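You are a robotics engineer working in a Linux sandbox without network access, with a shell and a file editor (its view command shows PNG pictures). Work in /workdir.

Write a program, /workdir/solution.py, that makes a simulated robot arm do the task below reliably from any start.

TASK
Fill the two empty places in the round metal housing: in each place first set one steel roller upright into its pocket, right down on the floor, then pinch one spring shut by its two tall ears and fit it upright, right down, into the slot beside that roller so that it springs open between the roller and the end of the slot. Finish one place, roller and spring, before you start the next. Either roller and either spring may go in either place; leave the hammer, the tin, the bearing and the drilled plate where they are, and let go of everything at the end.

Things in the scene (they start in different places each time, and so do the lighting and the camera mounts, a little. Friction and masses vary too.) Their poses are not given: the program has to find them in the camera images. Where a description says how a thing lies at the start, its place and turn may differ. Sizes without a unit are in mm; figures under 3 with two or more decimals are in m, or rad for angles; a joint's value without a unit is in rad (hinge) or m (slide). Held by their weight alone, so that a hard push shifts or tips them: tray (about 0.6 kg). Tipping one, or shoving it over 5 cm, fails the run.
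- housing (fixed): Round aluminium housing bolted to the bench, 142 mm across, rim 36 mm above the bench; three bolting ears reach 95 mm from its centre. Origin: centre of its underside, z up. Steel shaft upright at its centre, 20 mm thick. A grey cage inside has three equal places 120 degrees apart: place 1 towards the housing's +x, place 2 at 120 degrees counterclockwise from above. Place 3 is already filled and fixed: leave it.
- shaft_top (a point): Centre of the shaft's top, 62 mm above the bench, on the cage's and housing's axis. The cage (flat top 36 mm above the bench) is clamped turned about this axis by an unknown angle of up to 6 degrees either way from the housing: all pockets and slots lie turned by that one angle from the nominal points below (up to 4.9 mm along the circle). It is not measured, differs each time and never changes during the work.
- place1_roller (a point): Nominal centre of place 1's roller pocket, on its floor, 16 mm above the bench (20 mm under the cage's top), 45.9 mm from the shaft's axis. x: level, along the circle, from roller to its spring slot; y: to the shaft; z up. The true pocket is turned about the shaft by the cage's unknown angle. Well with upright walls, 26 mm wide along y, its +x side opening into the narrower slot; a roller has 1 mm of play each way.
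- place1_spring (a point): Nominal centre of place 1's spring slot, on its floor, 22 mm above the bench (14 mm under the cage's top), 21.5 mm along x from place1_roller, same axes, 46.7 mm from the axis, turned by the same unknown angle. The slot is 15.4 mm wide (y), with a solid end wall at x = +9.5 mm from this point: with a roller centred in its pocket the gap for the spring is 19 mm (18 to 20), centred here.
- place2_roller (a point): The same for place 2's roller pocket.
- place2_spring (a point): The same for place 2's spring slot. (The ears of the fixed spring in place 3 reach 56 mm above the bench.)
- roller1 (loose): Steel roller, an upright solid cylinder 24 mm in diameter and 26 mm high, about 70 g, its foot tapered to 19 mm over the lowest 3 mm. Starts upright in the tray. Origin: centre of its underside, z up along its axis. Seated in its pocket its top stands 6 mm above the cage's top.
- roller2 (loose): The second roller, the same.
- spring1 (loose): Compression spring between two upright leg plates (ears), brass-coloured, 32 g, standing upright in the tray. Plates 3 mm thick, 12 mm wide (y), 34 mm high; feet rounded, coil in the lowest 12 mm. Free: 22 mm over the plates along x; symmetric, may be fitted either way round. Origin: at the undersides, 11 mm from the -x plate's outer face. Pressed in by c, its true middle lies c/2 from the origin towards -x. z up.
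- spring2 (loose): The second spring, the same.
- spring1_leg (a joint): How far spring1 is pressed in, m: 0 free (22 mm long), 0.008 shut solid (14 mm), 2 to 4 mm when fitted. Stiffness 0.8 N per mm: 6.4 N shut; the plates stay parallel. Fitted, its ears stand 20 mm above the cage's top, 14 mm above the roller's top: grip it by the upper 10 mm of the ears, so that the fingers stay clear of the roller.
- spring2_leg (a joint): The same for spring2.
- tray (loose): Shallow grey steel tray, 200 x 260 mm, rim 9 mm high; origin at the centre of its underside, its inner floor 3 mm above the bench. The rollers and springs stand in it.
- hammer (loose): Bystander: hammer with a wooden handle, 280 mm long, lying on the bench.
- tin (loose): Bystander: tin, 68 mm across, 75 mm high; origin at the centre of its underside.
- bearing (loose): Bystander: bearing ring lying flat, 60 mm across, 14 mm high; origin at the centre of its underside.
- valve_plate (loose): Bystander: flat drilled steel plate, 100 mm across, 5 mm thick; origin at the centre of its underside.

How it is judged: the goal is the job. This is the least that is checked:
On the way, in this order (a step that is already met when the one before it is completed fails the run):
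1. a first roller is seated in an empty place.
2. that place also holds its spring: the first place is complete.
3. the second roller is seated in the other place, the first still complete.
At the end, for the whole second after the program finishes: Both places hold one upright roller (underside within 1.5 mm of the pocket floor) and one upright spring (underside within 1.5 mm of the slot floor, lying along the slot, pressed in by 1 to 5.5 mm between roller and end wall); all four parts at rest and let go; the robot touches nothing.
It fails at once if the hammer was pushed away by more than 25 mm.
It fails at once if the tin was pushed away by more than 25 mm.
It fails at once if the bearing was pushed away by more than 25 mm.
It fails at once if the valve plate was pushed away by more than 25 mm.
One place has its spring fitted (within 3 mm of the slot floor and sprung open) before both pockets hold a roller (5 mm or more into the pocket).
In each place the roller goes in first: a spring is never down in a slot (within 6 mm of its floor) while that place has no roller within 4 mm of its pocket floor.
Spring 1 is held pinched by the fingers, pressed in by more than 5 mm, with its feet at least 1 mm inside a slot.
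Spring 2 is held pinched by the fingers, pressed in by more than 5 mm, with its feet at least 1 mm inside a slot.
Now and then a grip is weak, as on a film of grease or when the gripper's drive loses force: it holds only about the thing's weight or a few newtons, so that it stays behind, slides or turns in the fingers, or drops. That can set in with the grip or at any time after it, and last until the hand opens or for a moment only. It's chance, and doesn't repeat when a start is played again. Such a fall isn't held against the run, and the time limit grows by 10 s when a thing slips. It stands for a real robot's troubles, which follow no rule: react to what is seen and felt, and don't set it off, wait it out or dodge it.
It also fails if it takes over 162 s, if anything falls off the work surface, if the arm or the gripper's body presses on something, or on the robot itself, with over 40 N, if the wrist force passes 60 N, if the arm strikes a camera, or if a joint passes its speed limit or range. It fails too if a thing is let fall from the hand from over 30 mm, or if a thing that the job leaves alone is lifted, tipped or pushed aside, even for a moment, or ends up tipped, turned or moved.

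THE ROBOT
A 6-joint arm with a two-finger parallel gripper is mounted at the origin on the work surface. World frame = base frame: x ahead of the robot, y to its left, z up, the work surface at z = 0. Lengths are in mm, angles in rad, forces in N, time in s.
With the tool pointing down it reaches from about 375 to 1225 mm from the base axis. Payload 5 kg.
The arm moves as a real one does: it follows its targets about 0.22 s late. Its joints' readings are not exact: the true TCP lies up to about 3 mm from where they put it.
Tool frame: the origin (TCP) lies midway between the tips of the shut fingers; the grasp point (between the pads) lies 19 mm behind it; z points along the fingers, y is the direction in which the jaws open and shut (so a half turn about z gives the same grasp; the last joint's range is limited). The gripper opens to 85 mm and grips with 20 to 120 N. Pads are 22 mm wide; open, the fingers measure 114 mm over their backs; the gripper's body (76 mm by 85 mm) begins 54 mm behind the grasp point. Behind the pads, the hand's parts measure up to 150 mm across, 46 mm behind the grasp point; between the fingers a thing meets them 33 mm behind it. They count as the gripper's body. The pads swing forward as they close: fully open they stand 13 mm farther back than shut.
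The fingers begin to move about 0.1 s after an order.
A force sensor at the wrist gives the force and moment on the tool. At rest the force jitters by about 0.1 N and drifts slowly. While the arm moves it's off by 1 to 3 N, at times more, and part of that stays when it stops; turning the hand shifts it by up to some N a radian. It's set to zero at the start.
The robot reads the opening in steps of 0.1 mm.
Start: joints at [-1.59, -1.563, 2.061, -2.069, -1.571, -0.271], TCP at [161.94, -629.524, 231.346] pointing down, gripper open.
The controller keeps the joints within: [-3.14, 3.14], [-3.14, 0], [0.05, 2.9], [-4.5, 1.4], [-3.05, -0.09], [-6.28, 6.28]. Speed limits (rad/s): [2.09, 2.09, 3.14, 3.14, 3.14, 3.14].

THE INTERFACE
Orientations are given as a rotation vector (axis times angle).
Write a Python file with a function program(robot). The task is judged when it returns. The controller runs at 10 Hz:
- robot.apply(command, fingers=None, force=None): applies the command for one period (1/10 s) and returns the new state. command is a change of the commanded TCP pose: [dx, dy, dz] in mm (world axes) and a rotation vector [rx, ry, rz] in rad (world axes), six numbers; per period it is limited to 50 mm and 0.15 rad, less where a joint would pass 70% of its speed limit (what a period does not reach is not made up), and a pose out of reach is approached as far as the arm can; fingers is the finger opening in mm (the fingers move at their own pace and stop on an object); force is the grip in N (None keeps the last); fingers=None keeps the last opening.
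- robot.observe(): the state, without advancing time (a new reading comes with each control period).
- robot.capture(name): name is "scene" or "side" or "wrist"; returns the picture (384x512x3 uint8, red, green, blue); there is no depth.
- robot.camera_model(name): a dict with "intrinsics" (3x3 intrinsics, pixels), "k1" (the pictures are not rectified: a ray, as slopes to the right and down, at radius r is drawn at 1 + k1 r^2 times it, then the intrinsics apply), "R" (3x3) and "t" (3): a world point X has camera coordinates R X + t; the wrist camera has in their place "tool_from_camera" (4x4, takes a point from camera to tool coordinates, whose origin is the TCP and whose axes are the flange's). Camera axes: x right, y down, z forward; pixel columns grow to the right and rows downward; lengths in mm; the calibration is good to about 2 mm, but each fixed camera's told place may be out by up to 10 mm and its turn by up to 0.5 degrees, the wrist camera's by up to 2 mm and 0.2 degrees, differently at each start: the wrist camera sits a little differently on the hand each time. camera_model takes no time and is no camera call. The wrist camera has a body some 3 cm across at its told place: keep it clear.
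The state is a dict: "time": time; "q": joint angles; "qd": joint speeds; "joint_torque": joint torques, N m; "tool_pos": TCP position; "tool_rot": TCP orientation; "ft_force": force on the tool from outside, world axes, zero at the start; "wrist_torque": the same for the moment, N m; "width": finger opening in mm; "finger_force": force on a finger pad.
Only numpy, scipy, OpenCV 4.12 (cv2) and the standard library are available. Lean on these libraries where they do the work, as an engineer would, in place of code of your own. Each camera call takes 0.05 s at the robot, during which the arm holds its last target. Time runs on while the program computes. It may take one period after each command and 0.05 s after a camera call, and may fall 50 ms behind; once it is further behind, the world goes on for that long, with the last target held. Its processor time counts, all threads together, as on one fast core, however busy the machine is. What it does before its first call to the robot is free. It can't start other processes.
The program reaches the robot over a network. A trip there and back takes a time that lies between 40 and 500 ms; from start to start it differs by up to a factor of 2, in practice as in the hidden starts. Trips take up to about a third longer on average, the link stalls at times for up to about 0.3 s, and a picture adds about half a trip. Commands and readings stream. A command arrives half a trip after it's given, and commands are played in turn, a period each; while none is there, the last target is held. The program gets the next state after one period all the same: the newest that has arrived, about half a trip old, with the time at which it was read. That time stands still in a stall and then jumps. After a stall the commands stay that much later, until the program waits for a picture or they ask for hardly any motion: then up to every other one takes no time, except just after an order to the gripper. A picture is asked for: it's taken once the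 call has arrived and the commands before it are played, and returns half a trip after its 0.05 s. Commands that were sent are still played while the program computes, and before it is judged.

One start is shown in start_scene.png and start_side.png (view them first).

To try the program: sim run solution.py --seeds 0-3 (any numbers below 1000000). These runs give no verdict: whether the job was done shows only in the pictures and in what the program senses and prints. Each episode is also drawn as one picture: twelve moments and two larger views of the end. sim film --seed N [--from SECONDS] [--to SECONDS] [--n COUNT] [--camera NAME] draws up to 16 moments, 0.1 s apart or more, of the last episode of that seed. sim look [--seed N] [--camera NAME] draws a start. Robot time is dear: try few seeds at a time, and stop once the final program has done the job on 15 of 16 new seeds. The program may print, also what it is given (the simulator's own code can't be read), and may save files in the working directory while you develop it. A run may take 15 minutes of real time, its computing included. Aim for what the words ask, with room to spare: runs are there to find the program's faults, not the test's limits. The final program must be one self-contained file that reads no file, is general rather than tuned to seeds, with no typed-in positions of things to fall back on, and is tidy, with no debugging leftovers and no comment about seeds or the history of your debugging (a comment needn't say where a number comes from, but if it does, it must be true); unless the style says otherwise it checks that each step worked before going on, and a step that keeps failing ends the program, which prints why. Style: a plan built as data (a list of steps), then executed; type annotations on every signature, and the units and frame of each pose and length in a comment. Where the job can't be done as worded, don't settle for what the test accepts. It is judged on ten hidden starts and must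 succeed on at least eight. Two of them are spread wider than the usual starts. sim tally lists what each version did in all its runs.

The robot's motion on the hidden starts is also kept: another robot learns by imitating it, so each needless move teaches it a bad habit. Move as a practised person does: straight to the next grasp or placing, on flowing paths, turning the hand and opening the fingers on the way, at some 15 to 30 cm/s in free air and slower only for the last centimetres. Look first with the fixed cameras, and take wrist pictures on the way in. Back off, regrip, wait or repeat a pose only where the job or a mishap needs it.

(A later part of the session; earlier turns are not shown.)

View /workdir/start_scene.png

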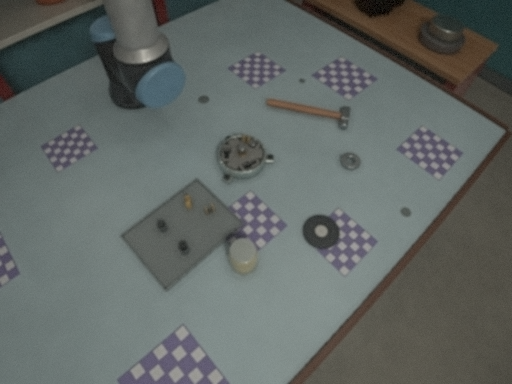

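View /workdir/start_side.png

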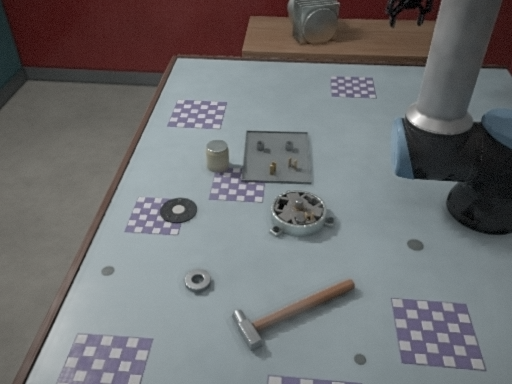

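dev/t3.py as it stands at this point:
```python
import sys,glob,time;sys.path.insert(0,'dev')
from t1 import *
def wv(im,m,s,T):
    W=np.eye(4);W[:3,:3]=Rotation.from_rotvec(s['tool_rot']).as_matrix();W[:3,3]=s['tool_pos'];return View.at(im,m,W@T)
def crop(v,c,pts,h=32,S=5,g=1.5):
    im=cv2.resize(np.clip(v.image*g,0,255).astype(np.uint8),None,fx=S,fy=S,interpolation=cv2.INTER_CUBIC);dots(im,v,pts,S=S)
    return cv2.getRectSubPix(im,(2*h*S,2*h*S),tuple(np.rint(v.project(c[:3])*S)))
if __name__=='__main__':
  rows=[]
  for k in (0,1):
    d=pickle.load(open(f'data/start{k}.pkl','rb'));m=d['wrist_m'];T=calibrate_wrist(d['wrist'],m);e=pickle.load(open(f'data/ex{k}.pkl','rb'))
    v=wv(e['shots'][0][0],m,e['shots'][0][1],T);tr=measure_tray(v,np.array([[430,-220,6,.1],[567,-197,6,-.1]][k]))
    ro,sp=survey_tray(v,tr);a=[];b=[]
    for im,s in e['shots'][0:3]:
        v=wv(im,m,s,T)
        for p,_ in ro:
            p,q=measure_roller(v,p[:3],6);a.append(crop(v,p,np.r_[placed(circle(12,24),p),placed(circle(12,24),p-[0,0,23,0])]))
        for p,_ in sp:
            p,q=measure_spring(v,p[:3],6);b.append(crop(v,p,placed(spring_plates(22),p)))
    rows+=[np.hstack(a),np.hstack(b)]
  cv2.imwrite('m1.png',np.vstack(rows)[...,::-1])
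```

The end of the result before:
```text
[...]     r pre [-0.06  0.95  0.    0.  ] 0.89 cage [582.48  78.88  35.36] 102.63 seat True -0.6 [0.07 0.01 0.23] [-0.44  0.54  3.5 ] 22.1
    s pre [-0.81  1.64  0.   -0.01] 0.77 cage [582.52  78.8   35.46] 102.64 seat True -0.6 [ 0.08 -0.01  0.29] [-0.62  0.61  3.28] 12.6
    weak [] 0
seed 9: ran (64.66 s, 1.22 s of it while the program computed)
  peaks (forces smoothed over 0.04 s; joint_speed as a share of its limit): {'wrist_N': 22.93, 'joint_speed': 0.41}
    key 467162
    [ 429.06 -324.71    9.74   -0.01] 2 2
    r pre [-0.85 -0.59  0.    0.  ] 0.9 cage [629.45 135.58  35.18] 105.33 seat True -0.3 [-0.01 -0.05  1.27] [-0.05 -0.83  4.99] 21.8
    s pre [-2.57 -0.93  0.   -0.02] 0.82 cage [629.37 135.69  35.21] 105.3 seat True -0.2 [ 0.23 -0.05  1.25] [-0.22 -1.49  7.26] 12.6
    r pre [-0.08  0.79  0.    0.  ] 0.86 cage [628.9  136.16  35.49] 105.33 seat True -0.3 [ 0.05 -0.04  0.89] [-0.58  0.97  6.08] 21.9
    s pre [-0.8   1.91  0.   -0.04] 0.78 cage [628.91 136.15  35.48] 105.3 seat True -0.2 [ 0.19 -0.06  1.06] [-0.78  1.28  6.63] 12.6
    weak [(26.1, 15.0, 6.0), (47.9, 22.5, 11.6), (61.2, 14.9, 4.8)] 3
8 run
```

```bash
cd /workdir; python3 -c "
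import pickle,cv2,numpy as np
ks='432297 429632 454840 458177 459934 404028 467162'.split();rows=[];last=[]
for k in ks:
    d=pickle.load(open(f'data/run_{k}.pkl','rb'));p=d['pics']
    rows.append(np.hstack([cv2.resize(p[i][1][190:290,200:300],None,fx=2.4,fy=2.4,interpolation=cv2.INTER_CUBIC) for i in (5,7,9,11)]+[cv2.resize(p[i][1][160:260,200:300],None,fx=2.4,fy=2.4,interpolation=cv2.INTER_CUBIC) for i in (4,6,8,10)]));last.append(p[-1][1][20:260,130:370])
last.append(pickle.load(open(f'data/run_434967.pkl','rb'))['pics'][-3][1][20:260,130:370])
cv2.imwrite('m1.png',np.clip(np.vstack(rows)[...,::-1]*1.4,0,255).astype(np.uint8))
cv2.imwrite('m2.png',np.clip(cv2.resize(np.vstack([np.hstack(last[:4]),np.hstack(last[4:])]),None,fx=2,fy=2,interpolation=cv2.INTER_CUBIC)[...,::-1]*1.4,0,255).astype(np.uint8))"
```

View /workdir/m1.png

View /workdir/m2.png

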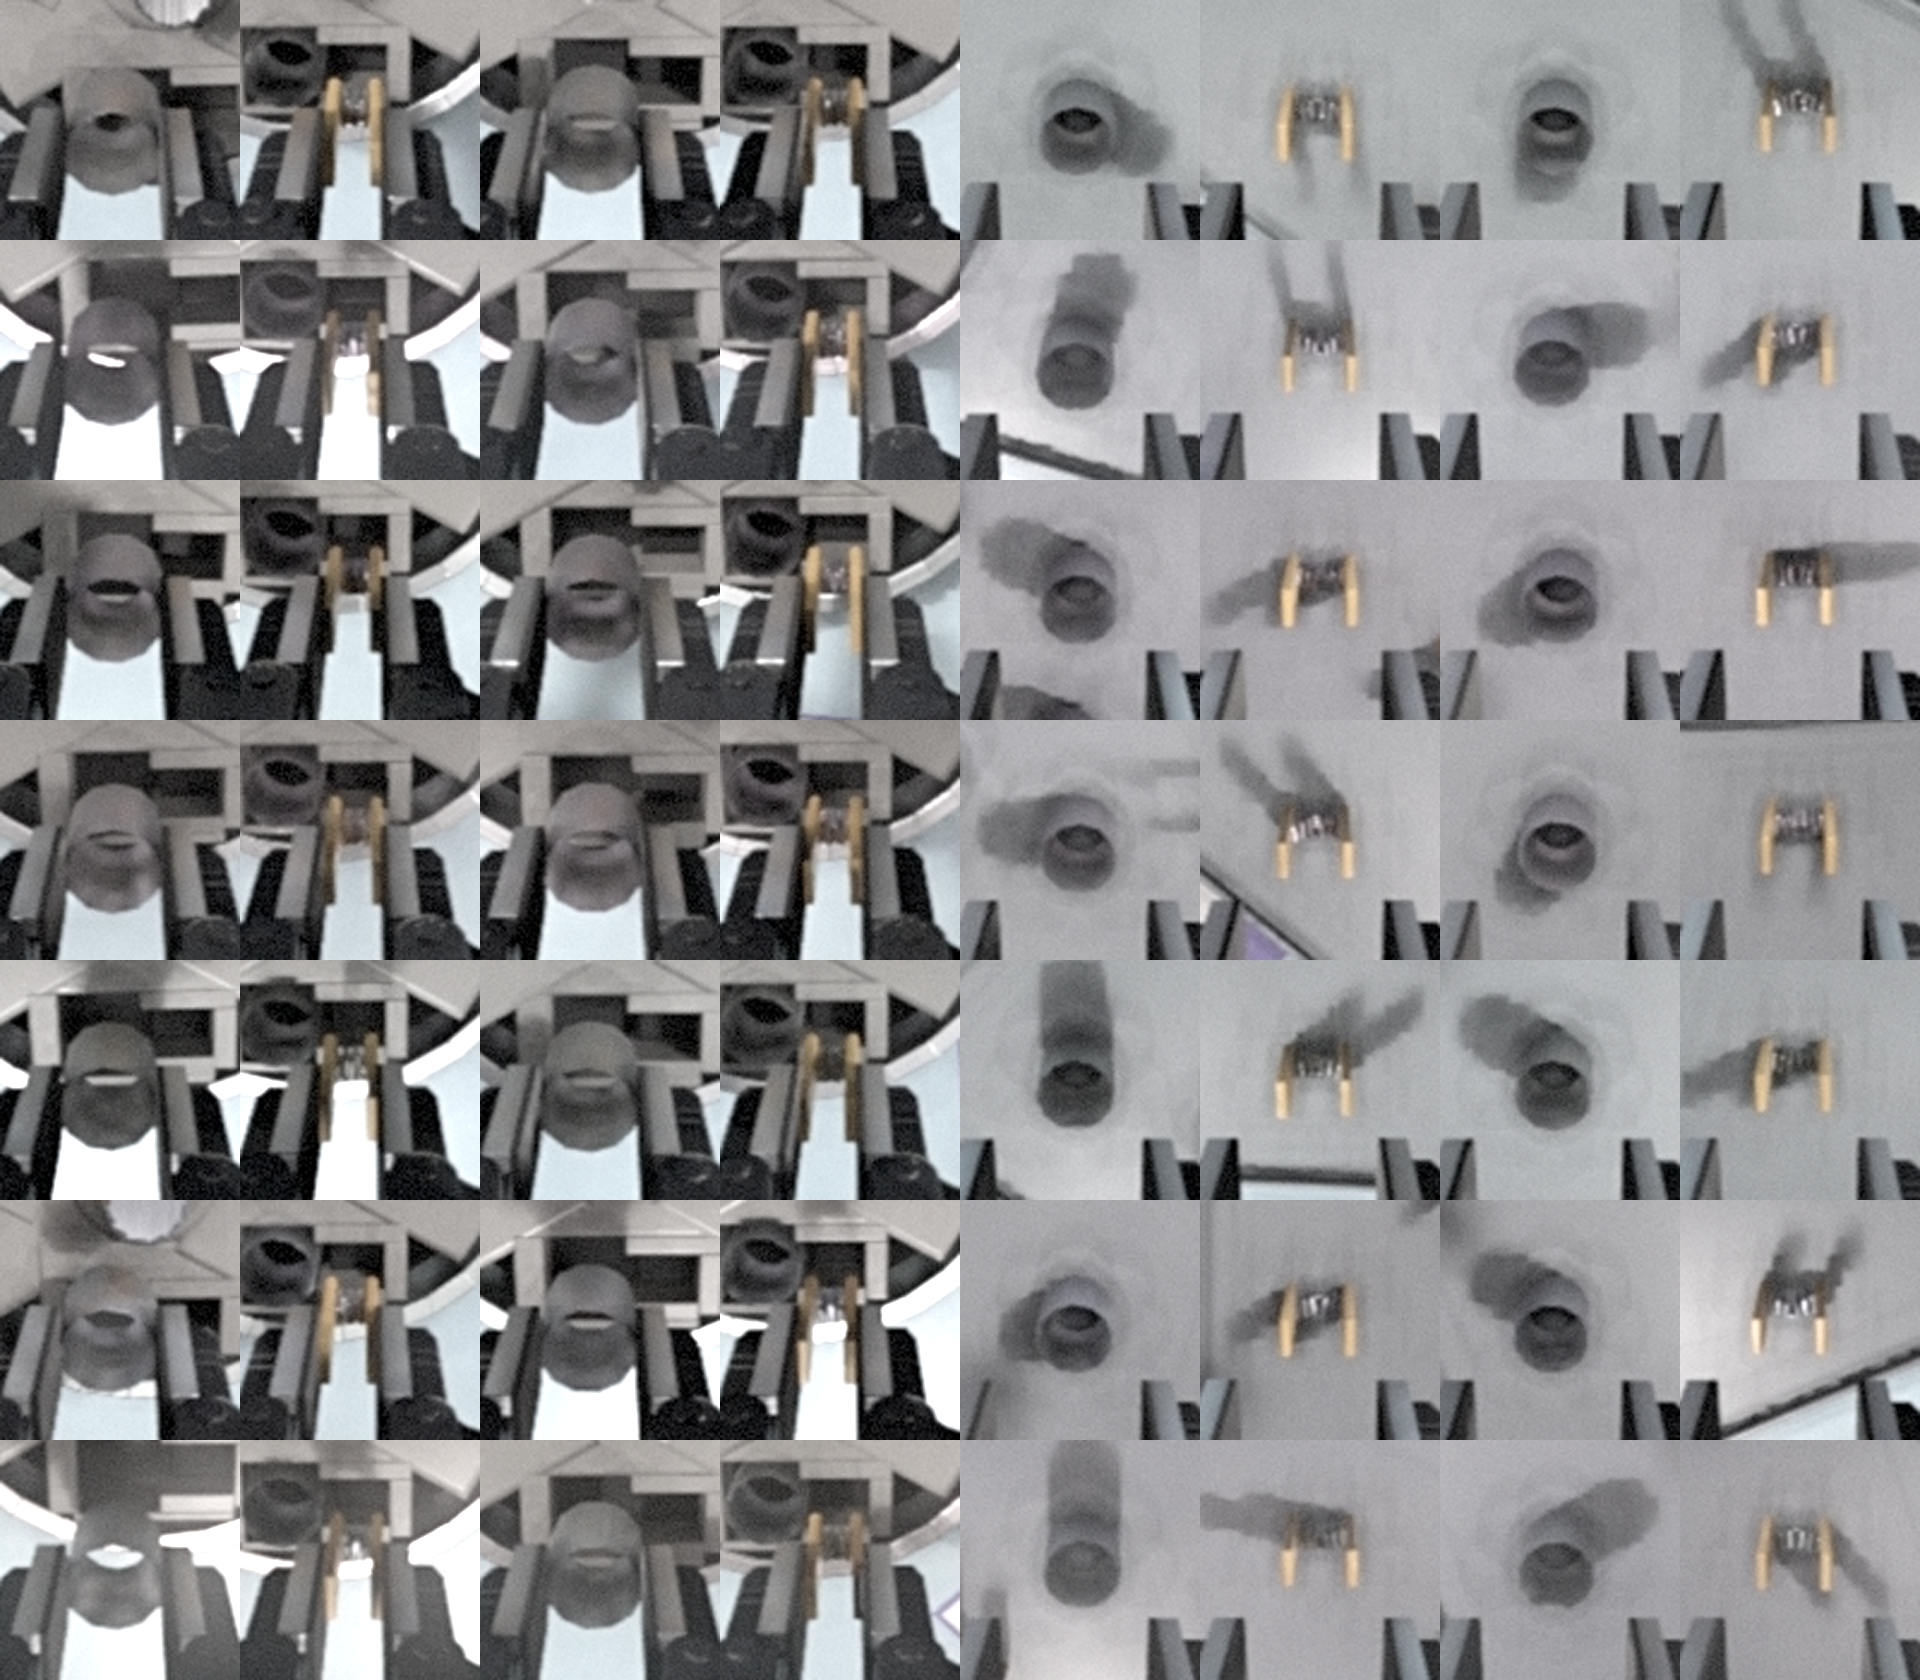

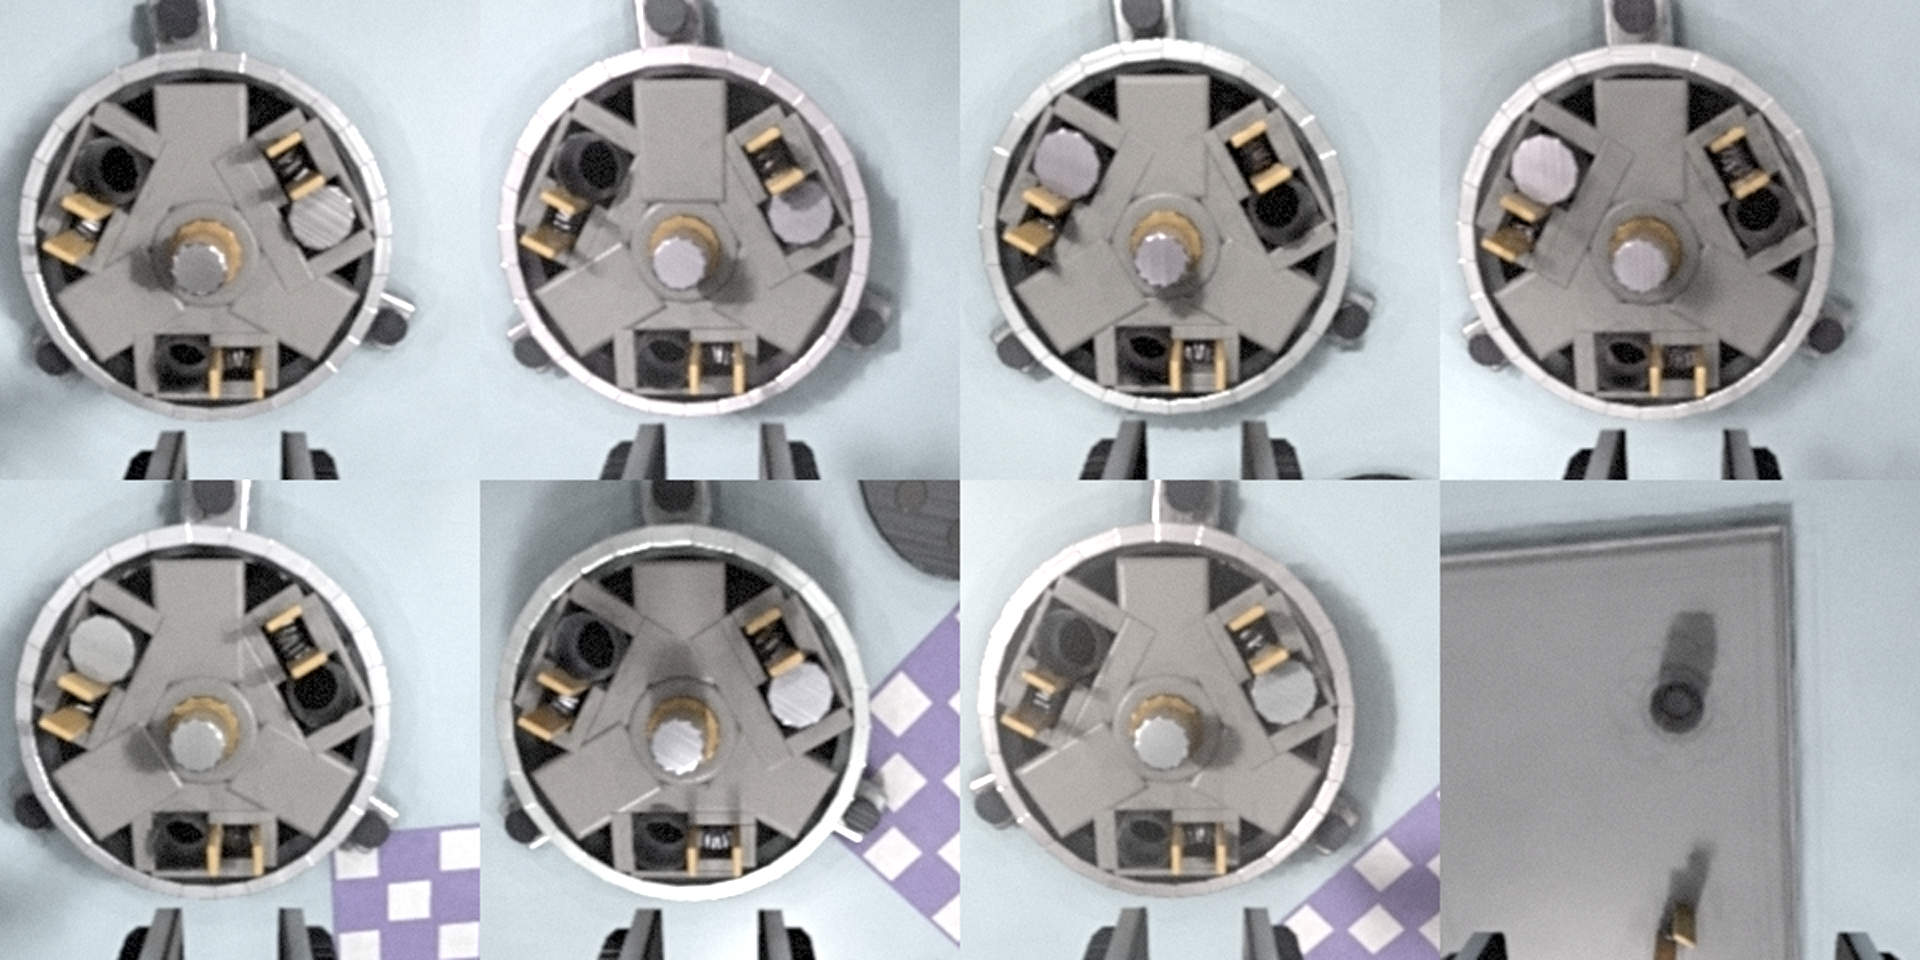

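```bash
cd /workdir; cat > dev/t5.py <<'E'
import sys,glob,time;sys.path.insert(0,'dev')
from t3 import *
rows=[]
for k in '432297 429632 454840 458177 459934 404028 467162'.split():
    d=pickle.load(open(f'data/run_{k}.pkl','rb'));p=d['pics'];m=d['m']['wrist'];T=calibrate_wrist(p[0][1],m);a=[];out=[]
    for i in (5,7,9,11):
        v=wv(p[i][1],m,p[i][2],T);s=p[i][2];R=Rotation.from_rotvec(s['tool_rot']).as_matrix();yaw=np.arctan2(R[1,0],R[0,0])
        if i in(5,9):
            ol=circle(11,72)[28:45];pose=np.r_[s['tool_pos']+[0,0,5.3],yaw]
        else:
            ol=np.concatenate([chords([(-6,y+1.2),(-6,y-1.2)],.3) for y in (-5.5,5.5)]);pose=np.r_[s['tool_pos']+[0,0,9],yaw]
        x,q=fit_edges(v,v.grey(),lambda x:placed(ol+[x[0],0,0],pose),[0],[3],[6,2]);out.append('%.2f(%.1f)'%(x[0],q))
        if i in(7,11):
            ol=np.concatenate([chords([(6,y-1.2,-23-9),(6,y+1.2,-23-9)],.3) for y in (-5.5,5.5)])
            x,q=fit_edges(v,-v.brass(),lambda x:placed(ol+[x[0],0,0],pose),[0],[3],[6,2]);out.append('foot %.2f(%.1f)'%(x[0],q))
    print(k,out)
    for i in (6,10):
        v=wv(p[i][1],m,p[i][2],T);pp,q=measure_spring(v,p[i][2]['tool_pos']-[0,0,42],8);rows.append(crop(v,pp+[0,0,-12,0],placed(spring_plates(22),pp),h=24,S=8,g=1.3))
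rows.append(rows[0]);cv2.imwrite('m1.png',np.vstack([np.hstack(rows[i:i+5]) for i in (0,5,10)])[...,::-1])
E
python3 dev/t5.py
```

View /workdir/m1.png

```text
432297 ['0.56(1.0)', '0.25(1.0)', 'foot 0.18(1.0)', '1.11(1.0)', '0.55(0.9)', 'foot 0.24(1.0)']
429632 ['0.49(1.0)', '0.51(1.0)', 'foot 0.29(0.6)', '0.69(1.0)', '0.38(1.0)', 'foot 0.11(1.0)']
454840 ['0.63(1.0)', '0.59(1.0)', 'foot 0.36(1.0)', '0.79(1.0)', '0.41(0.5)', 'foot 0.44(1.0)']
458177 ['0.82(1.0)', '0.42(1.0)', 'foot 0.09(1.0)', '0.98(1.0)', '0.54(0.9)', 'foot 0.35(0.9)']
459934 ['0.89(1.0)', '0.67(0.9)', 'foot 0.72(1.0)', '0.44(1.0)', '0.54(0.9)', 'foot 0.48(1.0)']
404028 ['0.79(1.0)', '0.45(1.0)', 'foot 0.07(1.0)', '0.82(1.0)', '0.49(0.7)', 'foot 0.25(1.0)']
467162 ['0.88(1.0)', '0.88(0.8)', 'foot 0.00(0.0)', '1.03(1.0)', '1.01(0.9)', 'foot 0.37(1.0)']
```

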